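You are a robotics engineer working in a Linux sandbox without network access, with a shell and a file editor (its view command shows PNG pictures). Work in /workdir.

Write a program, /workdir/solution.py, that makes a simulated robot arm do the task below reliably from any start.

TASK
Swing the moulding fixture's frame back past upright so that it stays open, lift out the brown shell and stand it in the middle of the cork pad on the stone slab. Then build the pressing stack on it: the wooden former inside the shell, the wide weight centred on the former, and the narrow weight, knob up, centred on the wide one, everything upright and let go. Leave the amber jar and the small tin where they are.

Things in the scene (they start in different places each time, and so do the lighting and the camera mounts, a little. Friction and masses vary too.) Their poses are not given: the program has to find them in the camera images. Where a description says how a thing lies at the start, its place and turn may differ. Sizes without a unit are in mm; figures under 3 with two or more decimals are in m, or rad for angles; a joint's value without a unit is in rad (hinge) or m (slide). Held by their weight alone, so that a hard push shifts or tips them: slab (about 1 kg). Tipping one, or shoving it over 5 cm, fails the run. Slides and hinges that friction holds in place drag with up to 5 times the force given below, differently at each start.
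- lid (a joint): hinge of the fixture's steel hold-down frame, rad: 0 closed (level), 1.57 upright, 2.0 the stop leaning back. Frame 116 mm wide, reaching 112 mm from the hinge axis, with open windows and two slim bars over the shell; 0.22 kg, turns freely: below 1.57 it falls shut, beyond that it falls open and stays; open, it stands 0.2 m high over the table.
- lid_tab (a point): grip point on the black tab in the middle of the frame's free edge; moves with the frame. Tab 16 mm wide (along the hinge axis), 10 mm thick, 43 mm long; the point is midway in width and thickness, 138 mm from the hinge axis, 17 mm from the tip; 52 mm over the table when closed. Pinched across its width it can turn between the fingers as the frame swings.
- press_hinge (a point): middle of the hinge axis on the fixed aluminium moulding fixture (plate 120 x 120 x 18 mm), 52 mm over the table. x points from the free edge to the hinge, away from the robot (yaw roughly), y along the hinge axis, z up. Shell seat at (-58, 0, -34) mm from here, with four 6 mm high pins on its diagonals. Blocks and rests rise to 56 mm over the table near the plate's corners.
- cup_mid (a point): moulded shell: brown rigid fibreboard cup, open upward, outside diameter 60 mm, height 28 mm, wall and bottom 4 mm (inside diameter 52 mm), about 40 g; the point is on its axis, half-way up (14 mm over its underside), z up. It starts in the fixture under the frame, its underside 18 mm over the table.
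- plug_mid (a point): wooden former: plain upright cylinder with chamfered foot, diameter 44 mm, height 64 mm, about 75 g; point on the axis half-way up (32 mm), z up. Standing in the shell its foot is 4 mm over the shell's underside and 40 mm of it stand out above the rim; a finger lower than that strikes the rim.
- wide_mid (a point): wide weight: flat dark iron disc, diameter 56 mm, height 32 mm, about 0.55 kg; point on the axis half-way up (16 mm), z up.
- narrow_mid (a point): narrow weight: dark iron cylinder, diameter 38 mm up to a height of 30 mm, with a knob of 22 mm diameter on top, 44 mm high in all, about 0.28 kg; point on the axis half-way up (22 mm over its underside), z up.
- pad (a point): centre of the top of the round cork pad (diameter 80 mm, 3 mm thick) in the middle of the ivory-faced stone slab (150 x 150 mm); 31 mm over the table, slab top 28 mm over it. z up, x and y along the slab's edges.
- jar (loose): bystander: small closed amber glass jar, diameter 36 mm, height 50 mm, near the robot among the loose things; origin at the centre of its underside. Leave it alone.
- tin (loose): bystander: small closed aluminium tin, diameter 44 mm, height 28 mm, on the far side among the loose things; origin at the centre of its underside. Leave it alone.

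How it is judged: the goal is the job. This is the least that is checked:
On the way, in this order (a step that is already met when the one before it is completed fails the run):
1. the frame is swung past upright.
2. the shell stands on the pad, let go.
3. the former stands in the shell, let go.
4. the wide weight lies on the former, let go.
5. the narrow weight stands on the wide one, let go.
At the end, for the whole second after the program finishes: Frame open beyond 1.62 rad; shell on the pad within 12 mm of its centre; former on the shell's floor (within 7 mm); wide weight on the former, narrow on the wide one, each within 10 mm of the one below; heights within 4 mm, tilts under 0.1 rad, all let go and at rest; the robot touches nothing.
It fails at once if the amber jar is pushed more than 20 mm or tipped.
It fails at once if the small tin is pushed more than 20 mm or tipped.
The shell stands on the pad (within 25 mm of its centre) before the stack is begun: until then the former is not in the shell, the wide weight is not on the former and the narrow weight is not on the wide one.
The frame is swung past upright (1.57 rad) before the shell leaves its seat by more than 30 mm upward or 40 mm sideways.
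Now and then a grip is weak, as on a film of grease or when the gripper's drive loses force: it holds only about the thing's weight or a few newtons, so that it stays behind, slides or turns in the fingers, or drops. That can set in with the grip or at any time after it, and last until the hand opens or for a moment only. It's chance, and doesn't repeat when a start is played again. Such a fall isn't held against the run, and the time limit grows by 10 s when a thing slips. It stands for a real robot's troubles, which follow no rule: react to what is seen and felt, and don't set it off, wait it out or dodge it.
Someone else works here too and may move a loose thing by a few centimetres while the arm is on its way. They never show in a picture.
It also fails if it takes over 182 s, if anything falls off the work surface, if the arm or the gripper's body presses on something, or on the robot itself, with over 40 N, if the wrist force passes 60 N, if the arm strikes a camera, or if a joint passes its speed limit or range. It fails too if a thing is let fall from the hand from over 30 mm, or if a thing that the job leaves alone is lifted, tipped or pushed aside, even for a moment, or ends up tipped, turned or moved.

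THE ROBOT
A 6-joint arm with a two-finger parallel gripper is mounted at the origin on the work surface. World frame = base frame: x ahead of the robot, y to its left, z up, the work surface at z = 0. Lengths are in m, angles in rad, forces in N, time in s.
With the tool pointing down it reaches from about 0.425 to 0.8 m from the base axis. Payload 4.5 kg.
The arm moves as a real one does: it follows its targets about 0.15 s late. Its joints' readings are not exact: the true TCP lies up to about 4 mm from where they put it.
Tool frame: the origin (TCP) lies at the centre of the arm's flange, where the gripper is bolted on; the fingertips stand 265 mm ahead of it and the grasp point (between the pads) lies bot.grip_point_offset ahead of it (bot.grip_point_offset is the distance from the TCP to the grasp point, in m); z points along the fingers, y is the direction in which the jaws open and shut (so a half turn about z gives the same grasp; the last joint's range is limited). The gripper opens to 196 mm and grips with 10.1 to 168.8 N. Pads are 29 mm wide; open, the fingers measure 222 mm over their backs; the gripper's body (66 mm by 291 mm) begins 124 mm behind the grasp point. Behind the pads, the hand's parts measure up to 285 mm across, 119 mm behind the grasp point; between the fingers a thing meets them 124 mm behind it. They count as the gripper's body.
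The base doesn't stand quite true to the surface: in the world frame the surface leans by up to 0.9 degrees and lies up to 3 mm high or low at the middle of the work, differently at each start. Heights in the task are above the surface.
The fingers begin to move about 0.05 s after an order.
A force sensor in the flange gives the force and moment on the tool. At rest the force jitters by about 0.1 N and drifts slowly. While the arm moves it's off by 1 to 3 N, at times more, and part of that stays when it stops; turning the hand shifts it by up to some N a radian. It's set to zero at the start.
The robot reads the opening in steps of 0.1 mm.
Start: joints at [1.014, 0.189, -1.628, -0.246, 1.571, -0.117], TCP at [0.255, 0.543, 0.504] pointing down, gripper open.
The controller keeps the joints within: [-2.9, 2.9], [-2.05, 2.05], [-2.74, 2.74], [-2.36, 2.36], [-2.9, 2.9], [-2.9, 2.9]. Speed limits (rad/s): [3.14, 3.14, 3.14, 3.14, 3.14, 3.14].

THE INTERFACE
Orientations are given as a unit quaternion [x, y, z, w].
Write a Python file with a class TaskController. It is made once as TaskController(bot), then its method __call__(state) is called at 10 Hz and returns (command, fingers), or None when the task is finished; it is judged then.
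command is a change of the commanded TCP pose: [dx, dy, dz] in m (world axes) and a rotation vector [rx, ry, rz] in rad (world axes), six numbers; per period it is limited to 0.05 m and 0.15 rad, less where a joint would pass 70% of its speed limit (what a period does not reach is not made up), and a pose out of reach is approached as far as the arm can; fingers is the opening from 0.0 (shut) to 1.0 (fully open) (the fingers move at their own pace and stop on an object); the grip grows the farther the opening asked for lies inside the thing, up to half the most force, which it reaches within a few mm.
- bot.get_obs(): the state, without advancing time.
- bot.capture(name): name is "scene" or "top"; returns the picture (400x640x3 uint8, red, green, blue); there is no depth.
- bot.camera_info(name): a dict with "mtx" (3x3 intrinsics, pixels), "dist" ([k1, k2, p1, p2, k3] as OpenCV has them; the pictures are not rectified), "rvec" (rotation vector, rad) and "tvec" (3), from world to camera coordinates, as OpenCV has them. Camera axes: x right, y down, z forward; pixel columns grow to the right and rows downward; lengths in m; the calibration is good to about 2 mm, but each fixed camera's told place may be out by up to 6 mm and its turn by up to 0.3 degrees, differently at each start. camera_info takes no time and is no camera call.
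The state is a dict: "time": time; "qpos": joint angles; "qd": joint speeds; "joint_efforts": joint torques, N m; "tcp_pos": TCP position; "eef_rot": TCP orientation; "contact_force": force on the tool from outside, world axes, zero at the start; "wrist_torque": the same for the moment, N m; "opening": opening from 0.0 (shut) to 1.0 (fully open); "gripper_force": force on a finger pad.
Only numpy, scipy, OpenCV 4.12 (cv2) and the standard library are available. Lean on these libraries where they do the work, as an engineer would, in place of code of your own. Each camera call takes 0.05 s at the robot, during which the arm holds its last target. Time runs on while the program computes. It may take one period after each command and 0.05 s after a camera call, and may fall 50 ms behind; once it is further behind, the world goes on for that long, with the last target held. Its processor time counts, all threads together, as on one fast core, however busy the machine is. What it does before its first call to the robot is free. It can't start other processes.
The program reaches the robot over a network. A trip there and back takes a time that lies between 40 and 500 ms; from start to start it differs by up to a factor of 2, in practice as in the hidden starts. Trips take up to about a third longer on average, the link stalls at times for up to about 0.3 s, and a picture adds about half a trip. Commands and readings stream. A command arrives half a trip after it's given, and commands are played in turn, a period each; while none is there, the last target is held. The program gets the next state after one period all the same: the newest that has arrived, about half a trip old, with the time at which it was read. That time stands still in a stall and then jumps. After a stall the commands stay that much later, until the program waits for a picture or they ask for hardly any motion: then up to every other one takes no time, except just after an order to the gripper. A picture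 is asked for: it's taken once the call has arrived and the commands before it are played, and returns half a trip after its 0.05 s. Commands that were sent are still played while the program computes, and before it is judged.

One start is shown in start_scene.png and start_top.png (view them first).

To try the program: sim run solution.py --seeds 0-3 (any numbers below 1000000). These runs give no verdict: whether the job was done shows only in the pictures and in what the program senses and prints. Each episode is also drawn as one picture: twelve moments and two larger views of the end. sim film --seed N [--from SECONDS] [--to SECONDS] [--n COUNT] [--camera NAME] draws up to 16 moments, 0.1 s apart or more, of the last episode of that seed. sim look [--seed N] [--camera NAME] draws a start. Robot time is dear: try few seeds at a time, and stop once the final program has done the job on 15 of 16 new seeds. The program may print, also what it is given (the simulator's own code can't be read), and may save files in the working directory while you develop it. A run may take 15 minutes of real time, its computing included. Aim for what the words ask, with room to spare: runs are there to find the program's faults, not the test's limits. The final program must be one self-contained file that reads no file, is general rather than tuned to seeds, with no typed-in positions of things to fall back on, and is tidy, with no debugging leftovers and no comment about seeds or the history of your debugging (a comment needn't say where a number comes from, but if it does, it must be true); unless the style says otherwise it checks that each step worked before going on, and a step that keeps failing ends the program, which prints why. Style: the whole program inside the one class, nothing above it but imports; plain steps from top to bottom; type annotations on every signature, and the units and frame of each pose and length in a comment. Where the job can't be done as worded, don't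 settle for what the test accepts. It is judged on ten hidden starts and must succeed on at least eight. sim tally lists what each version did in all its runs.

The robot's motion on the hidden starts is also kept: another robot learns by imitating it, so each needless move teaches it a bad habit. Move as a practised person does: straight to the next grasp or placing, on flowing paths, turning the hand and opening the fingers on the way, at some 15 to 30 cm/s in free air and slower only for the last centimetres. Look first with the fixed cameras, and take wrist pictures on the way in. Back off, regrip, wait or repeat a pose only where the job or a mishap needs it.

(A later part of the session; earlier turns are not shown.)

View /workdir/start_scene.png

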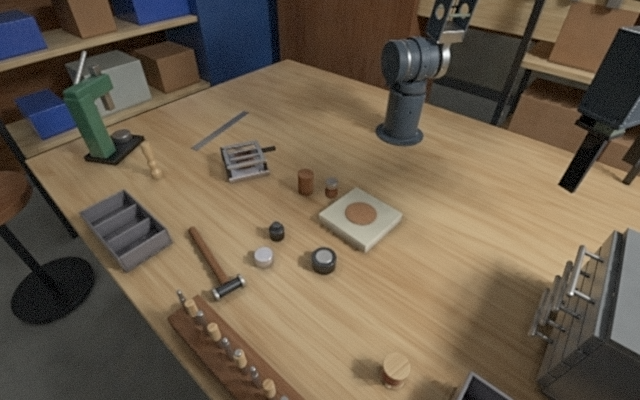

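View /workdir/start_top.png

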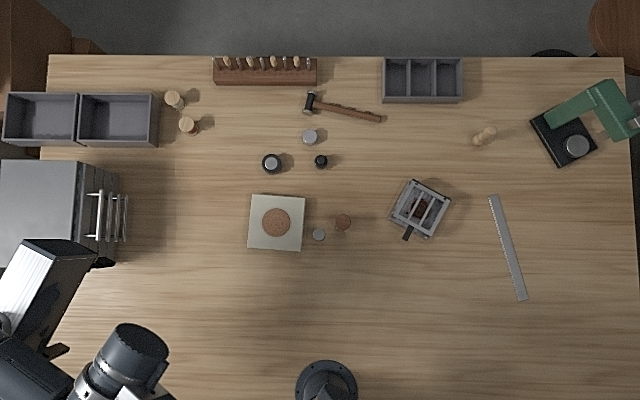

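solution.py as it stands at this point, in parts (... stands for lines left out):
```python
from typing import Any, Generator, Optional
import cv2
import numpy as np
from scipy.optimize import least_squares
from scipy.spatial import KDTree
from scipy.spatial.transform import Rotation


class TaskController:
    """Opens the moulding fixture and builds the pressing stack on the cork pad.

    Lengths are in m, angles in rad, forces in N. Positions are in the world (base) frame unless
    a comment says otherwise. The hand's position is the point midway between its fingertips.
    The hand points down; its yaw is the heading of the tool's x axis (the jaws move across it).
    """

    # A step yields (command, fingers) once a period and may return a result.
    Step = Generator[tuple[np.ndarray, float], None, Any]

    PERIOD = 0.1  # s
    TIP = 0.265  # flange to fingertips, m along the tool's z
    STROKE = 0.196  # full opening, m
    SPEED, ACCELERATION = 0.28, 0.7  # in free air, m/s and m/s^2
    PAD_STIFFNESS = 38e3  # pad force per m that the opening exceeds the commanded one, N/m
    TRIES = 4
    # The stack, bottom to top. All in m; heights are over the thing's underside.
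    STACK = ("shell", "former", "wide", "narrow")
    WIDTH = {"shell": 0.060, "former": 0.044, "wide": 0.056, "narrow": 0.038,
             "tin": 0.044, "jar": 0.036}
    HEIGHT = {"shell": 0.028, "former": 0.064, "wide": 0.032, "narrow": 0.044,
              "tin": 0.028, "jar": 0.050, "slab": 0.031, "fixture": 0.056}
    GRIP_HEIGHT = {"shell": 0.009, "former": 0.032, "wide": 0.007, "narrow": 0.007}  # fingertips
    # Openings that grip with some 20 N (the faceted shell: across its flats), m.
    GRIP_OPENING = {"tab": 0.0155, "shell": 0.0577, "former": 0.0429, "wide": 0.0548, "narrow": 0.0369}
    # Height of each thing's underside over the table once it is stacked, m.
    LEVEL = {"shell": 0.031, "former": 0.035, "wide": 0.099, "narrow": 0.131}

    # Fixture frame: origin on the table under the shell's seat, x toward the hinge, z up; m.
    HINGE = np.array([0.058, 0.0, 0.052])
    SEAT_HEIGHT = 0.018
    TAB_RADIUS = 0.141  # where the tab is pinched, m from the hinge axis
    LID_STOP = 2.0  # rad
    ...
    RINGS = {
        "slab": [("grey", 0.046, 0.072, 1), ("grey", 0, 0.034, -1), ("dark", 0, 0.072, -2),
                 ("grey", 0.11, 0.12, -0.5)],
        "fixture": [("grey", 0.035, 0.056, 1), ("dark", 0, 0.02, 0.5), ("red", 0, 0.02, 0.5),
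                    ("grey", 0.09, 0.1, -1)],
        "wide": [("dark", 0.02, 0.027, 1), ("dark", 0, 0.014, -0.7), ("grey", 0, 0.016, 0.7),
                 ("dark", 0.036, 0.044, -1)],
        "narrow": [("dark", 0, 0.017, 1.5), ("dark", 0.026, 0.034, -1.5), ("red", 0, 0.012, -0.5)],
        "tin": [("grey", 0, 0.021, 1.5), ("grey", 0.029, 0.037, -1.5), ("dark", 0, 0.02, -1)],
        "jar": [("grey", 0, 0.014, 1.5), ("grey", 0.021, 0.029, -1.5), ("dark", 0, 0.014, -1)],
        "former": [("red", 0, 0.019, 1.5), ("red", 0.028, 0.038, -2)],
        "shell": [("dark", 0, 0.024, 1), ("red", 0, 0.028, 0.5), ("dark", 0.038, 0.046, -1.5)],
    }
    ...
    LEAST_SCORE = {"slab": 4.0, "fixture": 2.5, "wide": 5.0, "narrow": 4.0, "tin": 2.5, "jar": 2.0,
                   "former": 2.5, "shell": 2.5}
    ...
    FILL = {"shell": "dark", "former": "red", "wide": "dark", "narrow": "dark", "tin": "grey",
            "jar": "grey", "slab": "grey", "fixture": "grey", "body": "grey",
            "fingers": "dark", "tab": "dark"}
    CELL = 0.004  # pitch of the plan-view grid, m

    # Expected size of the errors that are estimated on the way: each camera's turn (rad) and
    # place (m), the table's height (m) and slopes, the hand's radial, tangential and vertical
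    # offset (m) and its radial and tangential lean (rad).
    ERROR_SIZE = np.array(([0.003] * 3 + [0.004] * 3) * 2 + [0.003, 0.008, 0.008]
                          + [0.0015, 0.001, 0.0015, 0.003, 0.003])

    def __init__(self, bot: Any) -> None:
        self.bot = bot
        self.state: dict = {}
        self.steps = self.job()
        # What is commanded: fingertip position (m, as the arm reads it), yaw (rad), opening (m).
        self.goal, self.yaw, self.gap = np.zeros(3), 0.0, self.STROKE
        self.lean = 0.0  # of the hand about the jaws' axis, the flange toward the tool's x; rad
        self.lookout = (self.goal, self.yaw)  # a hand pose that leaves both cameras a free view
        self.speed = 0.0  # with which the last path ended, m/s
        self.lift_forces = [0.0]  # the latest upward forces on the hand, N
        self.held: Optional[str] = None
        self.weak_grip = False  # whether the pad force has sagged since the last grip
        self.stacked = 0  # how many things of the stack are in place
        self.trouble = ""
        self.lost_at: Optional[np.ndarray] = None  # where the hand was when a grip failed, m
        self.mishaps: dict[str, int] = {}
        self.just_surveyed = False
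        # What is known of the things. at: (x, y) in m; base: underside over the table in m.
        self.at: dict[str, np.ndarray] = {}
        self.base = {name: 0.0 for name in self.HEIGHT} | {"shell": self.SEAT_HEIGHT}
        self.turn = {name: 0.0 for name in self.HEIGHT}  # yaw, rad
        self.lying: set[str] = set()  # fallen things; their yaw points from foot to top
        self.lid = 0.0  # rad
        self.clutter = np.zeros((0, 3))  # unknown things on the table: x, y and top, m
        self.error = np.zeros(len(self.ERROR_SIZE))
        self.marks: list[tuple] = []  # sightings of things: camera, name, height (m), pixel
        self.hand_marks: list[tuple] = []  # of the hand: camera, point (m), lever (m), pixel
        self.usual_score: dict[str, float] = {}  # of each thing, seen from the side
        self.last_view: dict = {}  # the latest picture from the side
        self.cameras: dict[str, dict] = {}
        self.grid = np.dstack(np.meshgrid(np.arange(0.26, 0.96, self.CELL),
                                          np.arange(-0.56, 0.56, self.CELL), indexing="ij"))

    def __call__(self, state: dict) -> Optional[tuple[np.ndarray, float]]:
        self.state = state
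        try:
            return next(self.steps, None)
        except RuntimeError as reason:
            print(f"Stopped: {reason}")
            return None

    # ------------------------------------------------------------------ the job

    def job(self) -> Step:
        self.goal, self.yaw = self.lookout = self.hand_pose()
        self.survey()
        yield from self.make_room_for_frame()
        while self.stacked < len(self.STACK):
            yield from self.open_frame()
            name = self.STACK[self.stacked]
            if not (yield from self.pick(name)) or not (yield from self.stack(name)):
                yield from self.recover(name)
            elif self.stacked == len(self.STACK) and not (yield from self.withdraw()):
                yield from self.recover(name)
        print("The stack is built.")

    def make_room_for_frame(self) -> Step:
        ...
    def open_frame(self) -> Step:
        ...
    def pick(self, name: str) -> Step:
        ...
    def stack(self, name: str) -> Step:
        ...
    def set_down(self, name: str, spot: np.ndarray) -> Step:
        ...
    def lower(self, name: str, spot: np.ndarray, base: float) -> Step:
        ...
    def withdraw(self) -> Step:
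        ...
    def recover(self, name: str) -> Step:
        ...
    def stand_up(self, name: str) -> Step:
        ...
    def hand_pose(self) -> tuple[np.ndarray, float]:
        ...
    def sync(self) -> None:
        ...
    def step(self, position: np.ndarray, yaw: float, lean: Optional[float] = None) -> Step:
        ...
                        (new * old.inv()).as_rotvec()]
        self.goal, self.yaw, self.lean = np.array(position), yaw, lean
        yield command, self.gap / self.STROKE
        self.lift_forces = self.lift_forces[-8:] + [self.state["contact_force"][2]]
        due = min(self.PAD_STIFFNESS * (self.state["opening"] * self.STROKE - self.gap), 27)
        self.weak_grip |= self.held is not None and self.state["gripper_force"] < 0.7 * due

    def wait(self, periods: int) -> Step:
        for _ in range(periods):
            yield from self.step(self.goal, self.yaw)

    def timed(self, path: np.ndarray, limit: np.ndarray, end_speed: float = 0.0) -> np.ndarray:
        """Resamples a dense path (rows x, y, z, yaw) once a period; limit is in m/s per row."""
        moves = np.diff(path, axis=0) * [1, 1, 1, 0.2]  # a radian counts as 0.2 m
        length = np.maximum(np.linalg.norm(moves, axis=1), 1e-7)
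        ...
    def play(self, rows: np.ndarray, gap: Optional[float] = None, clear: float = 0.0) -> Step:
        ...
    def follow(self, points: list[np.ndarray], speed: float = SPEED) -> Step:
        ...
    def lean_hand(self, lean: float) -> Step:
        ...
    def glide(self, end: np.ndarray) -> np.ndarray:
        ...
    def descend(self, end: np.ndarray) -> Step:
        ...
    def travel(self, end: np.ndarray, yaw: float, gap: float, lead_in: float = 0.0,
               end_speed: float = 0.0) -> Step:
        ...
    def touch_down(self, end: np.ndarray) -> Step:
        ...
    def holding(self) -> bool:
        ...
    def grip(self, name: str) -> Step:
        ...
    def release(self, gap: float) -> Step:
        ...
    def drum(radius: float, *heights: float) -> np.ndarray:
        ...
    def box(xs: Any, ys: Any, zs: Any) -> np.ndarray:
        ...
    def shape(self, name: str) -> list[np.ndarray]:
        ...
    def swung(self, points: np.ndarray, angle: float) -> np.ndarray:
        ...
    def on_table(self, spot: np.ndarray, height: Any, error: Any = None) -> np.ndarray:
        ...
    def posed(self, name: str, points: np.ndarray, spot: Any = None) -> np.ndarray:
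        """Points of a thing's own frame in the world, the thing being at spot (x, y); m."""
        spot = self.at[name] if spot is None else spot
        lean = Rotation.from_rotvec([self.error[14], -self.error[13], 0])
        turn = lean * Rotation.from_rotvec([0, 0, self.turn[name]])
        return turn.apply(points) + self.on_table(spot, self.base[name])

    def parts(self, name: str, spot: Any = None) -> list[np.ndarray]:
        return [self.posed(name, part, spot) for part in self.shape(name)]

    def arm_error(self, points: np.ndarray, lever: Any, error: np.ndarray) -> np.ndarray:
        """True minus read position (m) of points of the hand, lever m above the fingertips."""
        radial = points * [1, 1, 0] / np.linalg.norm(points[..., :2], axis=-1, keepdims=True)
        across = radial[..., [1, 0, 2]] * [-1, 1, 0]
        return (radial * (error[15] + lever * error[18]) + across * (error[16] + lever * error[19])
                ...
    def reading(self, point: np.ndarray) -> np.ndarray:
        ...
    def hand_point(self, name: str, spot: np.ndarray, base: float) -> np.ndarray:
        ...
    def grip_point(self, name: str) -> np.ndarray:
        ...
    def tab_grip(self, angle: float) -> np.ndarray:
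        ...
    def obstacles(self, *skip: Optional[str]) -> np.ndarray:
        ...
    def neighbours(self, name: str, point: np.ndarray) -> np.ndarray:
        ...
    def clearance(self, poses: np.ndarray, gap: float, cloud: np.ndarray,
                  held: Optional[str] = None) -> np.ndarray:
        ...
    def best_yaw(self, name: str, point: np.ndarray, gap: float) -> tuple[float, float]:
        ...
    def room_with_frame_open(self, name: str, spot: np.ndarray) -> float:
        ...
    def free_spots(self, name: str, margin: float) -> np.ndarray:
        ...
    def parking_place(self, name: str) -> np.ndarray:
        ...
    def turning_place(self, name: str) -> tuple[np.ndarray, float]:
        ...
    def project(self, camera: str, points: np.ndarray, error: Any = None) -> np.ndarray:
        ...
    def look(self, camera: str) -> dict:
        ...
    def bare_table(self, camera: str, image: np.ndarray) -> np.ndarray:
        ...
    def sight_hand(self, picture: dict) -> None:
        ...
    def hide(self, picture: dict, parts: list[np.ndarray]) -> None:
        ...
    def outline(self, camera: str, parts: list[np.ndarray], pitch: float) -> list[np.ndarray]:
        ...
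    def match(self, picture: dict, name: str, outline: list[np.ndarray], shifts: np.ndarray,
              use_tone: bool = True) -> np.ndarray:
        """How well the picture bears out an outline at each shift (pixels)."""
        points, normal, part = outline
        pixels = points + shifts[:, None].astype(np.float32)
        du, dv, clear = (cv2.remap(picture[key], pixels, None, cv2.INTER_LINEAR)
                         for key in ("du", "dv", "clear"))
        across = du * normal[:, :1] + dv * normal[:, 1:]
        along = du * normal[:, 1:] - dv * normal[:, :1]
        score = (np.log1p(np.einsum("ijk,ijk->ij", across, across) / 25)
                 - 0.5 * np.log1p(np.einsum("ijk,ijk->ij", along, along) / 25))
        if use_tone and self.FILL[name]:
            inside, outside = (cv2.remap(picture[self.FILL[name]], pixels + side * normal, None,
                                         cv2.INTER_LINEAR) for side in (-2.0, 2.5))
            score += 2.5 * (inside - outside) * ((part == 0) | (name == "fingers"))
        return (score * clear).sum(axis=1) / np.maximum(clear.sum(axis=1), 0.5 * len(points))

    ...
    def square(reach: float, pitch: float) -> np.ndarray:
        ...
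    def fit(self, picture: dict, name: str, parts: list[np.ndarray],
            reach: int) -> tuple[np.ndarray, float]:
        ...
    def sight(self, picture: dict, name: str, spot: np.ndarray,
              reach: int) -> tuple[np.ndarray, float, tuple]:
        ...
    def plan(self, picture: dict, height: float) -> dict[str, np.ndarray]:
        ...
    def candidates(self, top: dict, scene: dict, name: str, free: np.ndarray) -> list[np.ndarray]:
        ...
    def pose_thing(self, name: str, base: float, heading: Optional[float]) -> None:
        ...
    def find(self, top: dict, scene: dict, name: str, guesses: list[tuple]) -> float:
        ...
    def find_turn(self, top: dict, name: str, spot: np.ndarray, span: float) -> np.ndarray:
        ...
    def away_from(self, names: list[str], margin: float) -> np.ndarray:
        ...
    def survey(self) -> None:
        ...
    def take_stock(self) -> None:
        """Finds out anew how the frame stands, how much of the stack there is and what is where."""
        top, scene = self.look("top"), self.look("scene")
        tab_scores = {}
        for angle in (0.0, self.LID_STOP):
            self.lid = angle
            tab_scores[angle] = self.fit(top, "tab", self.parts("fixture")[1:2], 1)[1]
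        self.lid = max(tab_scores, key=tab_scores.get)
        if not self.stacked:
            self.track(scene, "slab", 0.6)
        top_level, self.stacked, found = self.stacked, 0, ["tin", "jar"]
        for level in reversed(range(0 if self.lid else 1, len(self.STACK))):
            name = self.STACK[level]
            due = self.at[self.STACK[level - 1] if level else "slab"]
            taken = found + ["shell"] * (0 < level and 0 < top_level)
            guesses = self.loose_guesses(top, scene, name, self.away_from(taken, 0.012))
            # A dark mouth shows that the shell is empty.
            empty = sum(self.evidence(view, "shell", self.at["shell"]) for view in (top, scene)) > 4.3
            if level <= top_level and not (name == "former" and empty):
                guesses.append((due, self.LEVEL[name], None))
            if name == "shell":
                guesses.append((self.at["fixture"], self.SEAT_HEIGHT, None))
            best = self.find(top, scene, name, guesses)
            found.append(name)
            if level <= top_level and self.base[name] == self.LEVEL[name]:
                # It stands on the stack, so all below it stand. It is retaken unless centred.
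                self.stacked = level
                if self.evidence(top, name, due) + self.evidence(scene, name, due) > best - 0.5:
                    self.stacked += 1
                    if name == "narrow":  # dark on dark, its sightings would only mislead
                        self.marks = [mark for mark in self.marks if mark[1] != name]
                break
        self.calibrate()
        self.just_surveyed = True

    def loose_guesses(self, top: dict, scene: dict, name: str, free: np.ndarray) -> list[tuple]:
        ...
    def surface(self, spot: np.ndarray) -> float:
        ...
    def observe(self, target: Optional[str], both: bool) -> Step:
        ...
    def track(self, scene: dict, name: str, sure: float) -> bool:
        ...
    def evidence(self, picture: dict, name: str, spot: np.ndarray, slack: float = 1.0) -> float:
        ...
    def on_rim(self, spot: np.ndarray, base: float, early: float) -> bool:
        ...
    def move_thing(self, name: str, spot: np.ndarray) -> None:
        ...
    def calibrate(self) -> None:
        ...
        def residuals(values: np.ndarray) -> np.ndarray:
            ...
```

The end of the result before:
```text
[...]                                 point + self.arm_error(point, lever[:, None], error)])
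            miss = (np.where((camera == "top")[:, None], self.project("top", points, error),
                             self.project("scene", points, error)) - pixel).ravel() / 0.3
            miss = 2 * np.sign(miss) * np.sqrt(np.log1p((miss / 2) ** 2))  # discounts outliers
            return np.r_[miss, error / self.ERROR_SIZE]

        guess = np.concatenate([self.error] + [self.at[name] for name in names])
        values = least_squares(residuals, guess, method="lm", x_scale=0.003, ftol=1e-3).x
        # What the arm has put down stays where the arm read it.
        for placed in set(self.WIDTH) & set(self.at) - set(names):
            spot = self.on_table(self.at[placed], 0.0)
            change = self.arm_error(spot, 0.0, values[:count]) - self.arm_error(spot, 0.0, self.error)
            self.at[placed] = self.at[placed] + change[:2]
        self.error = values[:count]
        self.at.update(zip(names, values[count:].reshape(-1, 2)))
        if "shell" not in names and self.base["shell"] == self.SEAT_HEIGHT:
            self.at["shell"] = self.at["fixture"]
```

```bash
cd /workdir && cp solution.py pre_tidy.py && awk 'length>100{print FILENAME":"FNR": "$0}' solution.py; cat ed.py; python3 - <<'E'
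import ast,re
s=open('solution.py').read()
t=ast.parse(s)
c=[n for n in t.body if isinstance(n,ast.ClassDef)][0]
for f in c.body:
    if isinstance(f,ast.FunctionDef):
        if not ast.get_docstring(f): print('nodoc',f.name)
        if len(re.findall(r'\b'+f.name+r'\b',s))<2: print('unused',f.name)
for f in ast.walk(c):
    if isinstance(f,ast.FunctionDef):
        if f.returns is None or any(a.annotation is None and a.arg!='self' for a in f.args.args): print('ann',f.name)
for n in set(re.findall(r'\b[A-Z][A-Z_]{2,}\b',s)):
    if len(re.findall(r'\b'+n+r'\b',s))<2: print('unusedconst',n)
for n in set(re.findall(r'self\.([a-z_]+)\b',s)):
    if len(re.findall(r'\b'+n+r'\b',s))<3: print('rare',n)
E
sim tally | tail -30
```

```text
solution.py:36:     GRIP_OPENING = {"tab": 0.0155, "shell": 0.0577, "former": 0.0429, "wide": 0.0548, "narrow": 0.0369}
solution.py:194:         if not (yield from self.travel(end + [0, 0, over], yaw, self.gap, end_speed=0.08 * checked)):
solution.py:272:         side = 1 if np.cos(heading) > 0 else -1  # the top lies along the tool's x axis or against it
solution.py:288:         if not ((yield from self.grip(name)) and (yield from self.follow([self.goal + [0, 0, 0.04]]))):
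solution.py:294:         if (yield from self.touch_down(np.r_[self.goal[:2], standing[2]])) is None or not self.holding():
solution.py:319:         old, new = (Rotation.from_euler("yz", angles) for angles in ([self.lean, self.yaw], [lean, yaw]))
solution.py:361:             if gap is not None and (tips[2] > clear or np.linalg.norm((tips - rows[0, :3])[:2]) > 0.05):
solution.py:619:         spots = spots[(np.abs(np.linalg.norm(spots, axis=1) - 0.57) < 0.12) & (np.abs(spots[:, 1]) < 0.24)]
solution.py:677:         opponent = cv2.transform(rgb, np.float32([[0.3, 0.59, 0.11], [1.5, -1.5, 0], [0.4, 0.4, -0.8]]))
solution.py:700:         fingers = [np.vstack([self.box((-0.0135, 0.0135), side * (half + np.array([0.0015, 0.0115])), [0.262]),
solution.py:701:                               self.box((-0.01, 0.01), side * (half + np.array([0.002, 0.0165])), [0.15])])
solution.py:716:             foot = self.state["tcp_pos"] + tool.apply([0, 0, self.TIP + self.GRIP_HEIGHT[self.held]])
solution.py:717:             self.hide(picture, [foot + offset + self.drum(self.WIDTH[self.held] / 2, 0, self.HEIGHT[self.held])])
solution.py:728:         """Pixels, pitch apart, on the outlines of convex parts; their outward normals; part numbers."""
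solution.py:789:         pixels = self.project(picture["camera"], self.on_table(self.grid, height)).astype(np.float32)
solution.py:813:         """Sets a thing base m over the table: standing, or lying with its top toward heading (rad)."""
solution.py:835:         score, self.usual_score[name], spot, base, heading, marks = max(found, key=lambda entry: entry[0])
solution.py:875:         odd = (cv2.blur(tones["red"], (3, 3)) > 0.55) | (tones["grey"] > 0.7) | (tones["dark"] > 0.95)
solution.py:876:         spots = self.grid[cv2.morphologyEx(odd.astype(np.uint8), cv2.MORPH_OPEN, np.ones((3, 3))) > 0]
solution.py:897:             empty = sum(self.evidence(view, "shell", self.at["shell"]) for view in (top, scene)) > 4.3
solution.py:928:             local = Rotation.from_rotvec([0, 0, -self.turn[name]]).apply(np.r_[spot - self.at[name], 0])
solution.py:945:         fixed = ("fixture", target, self.held) + (self.stacked > 0) * ("slab",) + self.STACK[:self.stacked]
solution.py:1025:             change = self.arm_error(spot, 0.0, values[:count]) - self.arm_error(spot, 0.0, self.error)
s=open('solution.py').read()
def rep(a,b):
    global s
    assert s.count(a)==1,(s.count(a),a)
    s=s.replace(a,b)
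def between(a,b,new):
    global s
    i=s.index(a);j=s.index(b,i);s=s[:i]+new+s[j:]
def save(): open('solution.py','w').write(s)
nodoc __init__
unused __init__
nodoc __call__
unused __call__
nodoc job
nodoc wait
nodoc parts
unusedconst INTER_AREA
unusedconst INTER_NEAREST
unusedconst MORPH_OPEN
rare make_room_for_frame
rare on_rim
rare withdraw
rare sight_hand
rare open_frame
rare survey
rare loose_guesses
rare take_stock
rare bare_table
rare surface
rare sync
rare turning_place
rare stand_up
version 1, probe.py: 2 runs, on seeds 0-1; peak wrist force 0 N, highest fall 0 mm, largest shift of a thing to be left alone 0 mm
version 2, probe.py: 30 runs, on seeds 2-31; peak wrist force 0 N, highest fall 0 mm, largest shift of a thing to be left alone 0 mm
version 3, probe2.py: 1 runs, on seeds 0; peak wrist force 54 N, highest fall 0 mm, largest shift of a thing to be left alone 14 mm
version 4, dev.py: 1 runs, on seeds 0; peak wrist force 11 N, highest fall 0 mm, largest shift of a thing to be left alone 0 mm
version 5, dev.py: 6 runs, on seeds 1-6; peak wrist force 62 N, highest fall 0 mm, largest shift of a thing to be left alone 0 mm
version 6, dev.py: 3 runs, on seeds 1-3; peak wrist force 15 N, highest fall 0 mm, largest shift of a thing to be left alone 0 mm
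version 7, dev.py: 8 runs, on seeds 2,7-13; peak wrist force 61 N, highest fall 0 mm, largest shift of a thing to be left alone 0 mm
version 8, dev.py: 10 runs, on seeds 2,7,14-21; peak wrist force 19 N, highest fall 0 mm, largest shift of a thing to be left alone 0 mm
version 9, drop.py: 4 runs, on seeds 22-25; peak wrist force 30 N, highest fall 100 mm, largest shift of a thing to be left alone 0 mm
version 10, drop.py: 1 runs, on seeds 24; peak wrist force 16 N, highest fall 29 mm, largest shift of a thing to be left alone 0 mm
version 11, drop.py: 1 runs, on seeds 22; peak wrist force 13 N, highest fall 117 mm, largest shift of a thing to be left alone 0 mm
The program as it stands hasn't run.
```

```bash
cd /workdir && python3 - <<'E'
exec(open('ed.py').read())
rep('''    The hand points down; its yaw is the heading of the tool's x axis (the jaws move across it).
''','''    The hand points down, and leans only to stand a fallen thing up. Its yaw is the heading of
    the tool's x axis (the jaws move across it).
''')
rep('''    # Openings that grip with some 20 N (the faceted shell: across its flats), m.
    GRIP_OPENING = {"tab": 0.0155, "shell": 0.0577, "former": 0.0429, "wide": 0.0548, "narrow": 0.0369}
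''','''    # Openings (m) that grip with some 20 N; the faceted shell gets more across its corners.
    GRIP_OPENING = {"tab": 0.0155, "shell": 0.0577, "former": 0.0429, "wide": 0.0548,
                    "narrow": 0.0369}
''')
rep('''    TRIES = 4
''','''    TRIES = 4  # at any one step, before the program gives up
''')
rep('''    def __init__(self, bot: Any) -> None:
''','''    def __init__(self, bot: Any) -> None:
        """Sets up what the program knows before it has seen anything."""
''')
rep('''        self.state = state
        try:''','''        """Runs the job on for one period; returns None when it is done or has failed."""
        self.state = state
        try:''')
rep('''    def job(self) -> Step:
''','''    def job(self) -> Step:
        """Looks, opens the frame and stacks the four things, making good any mishap."""
''')
rep('''    def wait(self, periods: int) -> Step:
''','''    def wait(self, periods: int) -> Step:
        """Holds the commanded pose."""
''')
rep('''    def parts(self, name: str, spot: Any = None) -> list[np.ndarray]:
''','''    def parts(self, name: str, spot: Any = None) -> list[np.ndarray]:
        """A thing's convex parts in the world, the thing being at spot (x, y); m."""
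''')
rep('''        if not (yield from self.travel(end + [0, 0, over], yaw, self.gap, end_speed=0.08 * checked)):
''','''        hover = end + [0, 0, over]
        if not (yield from self.travel(hover, yaw, self.gap, end_speed=0.08 * checked)):
''')
rep('''# the top lies along the tool's x axis or against it''','''# its top lies along the tool's x or against it''')
rep('''        if not ((yield from self.grip(name)) and (yield from self.follow([self.goal + [0, 0, 0.04]]))):
''','''        if not ((yield from self.grip(name))
                and (yield from self.follow([self.goal + [0, 0, 0.04]]))):
''')
rep('''        if (yield from self.touch_down(np.r_[self.goal[:2], standing[2]])) is None or not self.holding():
''','''        early = yield from self.touch_down(np.r_[self.goal[:2], standing[2]])
        if early is None or not self.holding():
''')
rep('''        old, new = (Rotation.from_euler("yz", angles) for angles in ([self.lean, self.yaw], [lean, yaw]))
''','''        old = Rotation.from_euler("yz", [self.lean, self.yaw])
        new = Rotation.from_euler("yz", [lean, yaw])
''')
rep('''            if gap is not None and (tips[2] > clear or np.linalg.norm((tips - rows[0, :3])[:2]) > 0.05):
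''','''            away = tips[2] > clear or np.linalg.norm((tips - rows[0, :3])[:2]) > 0.05
            if gap is not None and away:
''')
rep('''        spots = spots[(np.abs(np.linalg.norm(spots, axis=1) - 0.57) < 0.12) & (np.abs(spots[:, 1]) < 0.24)]
        distance = KDTree(np.vstack([self.obstacles(name), self.clutter])[:, :2]).query(spots)[0]
''','''        reach = np.linalg.norm(spots, axis=1)
        spots = spots[(np.abs(reach - 0.57) < 0.12) & (np.abs(spots[:, 1]) < 0.24)]
        distance = KDTree(np.vstack([self.obstacles(name), self.clutter])[:, :2]).query(spots)[0]
''')
rep('''        opponent = cv2.transform(rgb, np.float32([[0.3, 0.59, 0.11], [1.5, -1.5, 0], [0.4, 0.4, -0.8]]))
''','''        opponent = cv2.transform(rgb, np.float32([[0.3, 0.59, 0.11], [1.5, -1.5, 0],
                                                  [0.4, 0.4, -0.8]]))
''')
rep('''        fingers = [np.vstack([self.box((-0.0135, 0.0135), side * (half + np.array([0.0015, 0.0115])), [0.262]),
                              self.box((-0.01, 0.01), side * (half + np.array([0.002, 0.0165])), [0.15])])
                   for side in (1, -1)]
''','''        finger = np.vstack([self.box((-0.0135, 0.0135), (half + 0.0015, half + 0.0115), [0.262]),
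                            self.box((-0.01, 0.01), (half + 0.002, half + 0.0165), [0.15])])
        fingers = [finger, finger * [1, -1, 1]]
''')
rep('''            foot = self.state["tcp_pos"] + tool.apply([0, 0, self.TIP + self.GRIP_HEIGHT[self.held]])
            self.hide(picture, [foot + offset + self.drum(self.WIDTH[self.held] / 2, 0, self.HEIGHT[self.held])])
''','''            depth = self.TIP + self.GRIP_HEIGHT[self.held]
            foot = self.state["tcp_pos"] + tool.apply([0, 0, depth]) + offset
            thing = self.drum(self.WIDTH[self.held] / 2, 0, self.HEIGHT[self.held])
            self.hide(picture, [foot + thing])
''')
rep('''Pixels, pitch apart, on the outlines of convex parts; their outward normals; part numbers.''','''Pixels, pitch apart, around convex parts (world, m); outward normals; part numbers.''')
rep('''        if use_tone and self.FILL[name]:''','''        if use_tone:''')
rep('''        pixels = self.project(picture["camera"], self.on_table(self.grid, height)).astype(np.float32)
        return {tone: cv2.remap(picture[tone], pixels, None, cv2.INTER_LINEAR)
''','''        pixels = self.project(picture["camera"], self.on_table(self.grid, height))
        return {tone: cv2.remap(picture[tone], pixels.astype(np.float32), None, cv2.INTER_LINEAR)
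''')
rep('''Sets a thing base m over the table: standing, or lying with its top toward heading (rad).''','''Sets a thing base m over the table: upright, or lying, its top toward heading (rad).''')
rep('''        score, self.usual_score[name], spot, base, heading, marks = max(found, key=lambda entry: entry[0])
''','''        best = max(found, key=lambda entry: entry[0])
        score, self.usual_score[name], spot, base, heading, marks = best
''')
rep('''        odd = (cv2.blur(tones["red"], (3, 3)) > 0.55) | (tones["grey"] > 0.7) | (tones["dark"] > 0.95)
        spots = self.grid[cv2.morphologyEx(odd.astype(np.uint8), cv2.MORPH_OPEN, np.ones((3, 3))) > 0]
''','''        red = cv2.blur(tones["red"], (3, 3))
        odd = ((red > 0.55) | (tones["grey"] > 0.7) | (tones["dark"] > 0.95)).astype(np.uint8)
        spots = self.grid[cv2.morphologyEx(odd, cv2.MORPH_OPEN, np.ones((3, 3))) > 0]
''')
rep('''            # A dark mouth shows that the shell is empty.
            empty = sum(self.evidence(view, "shell", self.at["shell"]) for view in (top, scene)) > 4.3
''','''            mouth = sum(self.evidence(view, "shell", self.at["shell"]) for view in (top, scene))
            empty = mouth > 4.3  # a dark mouth shows that the shell is empty
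''')
rep('''            local = Rotation.from_rotvec([0, 0, -self.turn[name]]).apply(np.r_[spot - self.at[name], 0])
''','''            unturn = Rotation.from_rotvec([0, 0, -self.turn[name]])
            local = unturn.apply(np.r_[spot - self.at[name], 0])  # in that thing's frame, m
''')
rep('''        fixed = ("fixture", target, self.held) + (self.stacked > 0) * ("slab",) + self.STACK[:self.stacked]
''','''        fixed = ["fixture", target, self.held]
        if self.stacked:
            fixed += ["slab", *self.STACK[:self.stacked]]
''')
rep('''            change = self.arm_error(spot, 0.0, values[:count]) - self.arm_error(spot, 0.0, self.error)
            self.at[placed] = self.at[placed] + change[:2]
''','''            new, old = (self.arm_error(spot, 0.0, error) for error in (values[:count], self.error))
            self.at[placed] = self.at[placed] + (new - old)[:2]
''')
save()
E
awk 'length>100{print FILENAME":"FNR": "$0}' solution.py; python3 -c "import solution"; sim run solution.py --seeds 100-103
```

```text
seed 100: ran (36.98 s, 0.55 s of it while the program computed)
  peaks (forces smoothed over 0.04 s; joint_speed as a share of its limit): {'wrist_N': 14.78, 'joint_speed': 0.36}
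  printed:
    The stack is built.
seed 101: ran (41.9 s, 0.42 s of it while the program computed)
  peaks (forces smoothed over 0.04 s; joint_speed as a share of its limit): {'wrist_N': 12.72, 'joint_speed': 0.33}
  printed:
    11.5 s: the shell slipped out of the fingers
    The stack is built.
seed 102: ran (36.03 s, 0.55 s of it while the program computed)
  peaks (forces smoothed over 0.04 s; joint_speed as a share of its limit): {'wrist_N': 11.61, 'joint_speed': 0.3}; upsets: ['slab was moved 26 mm at 10.7 s']
  printed:
    The stack is built.
seed 103: ran (38.56 s, 0.55 s of it while the program computed)
  peaks (forces smoothed over 0.04 s; joint_speed as a share of its limit): {'wrist_N': 11.7, 'joint_speed': 0.31}; upsets: ['slab was moved 18 mm at 11.8 s']
  printed:
    The stack is built.
seed 100 drawn, picture: /workdir/pics/film_71_100.png
seed 101 drawn, picture: /workdir/pics/film_71_101.png
seed 102 drawn, picture: /workdir/pics/film_71_102.png
seed 103 drawn, picture: /workdir/pics/film_71_103.png
4 run
```

View /workdir/pics/film_71_100.png

View /workdir/pics/film_71_101.png

View /workdir/pics/film_71_102.png

View /workdir/pics/film_71_103.png

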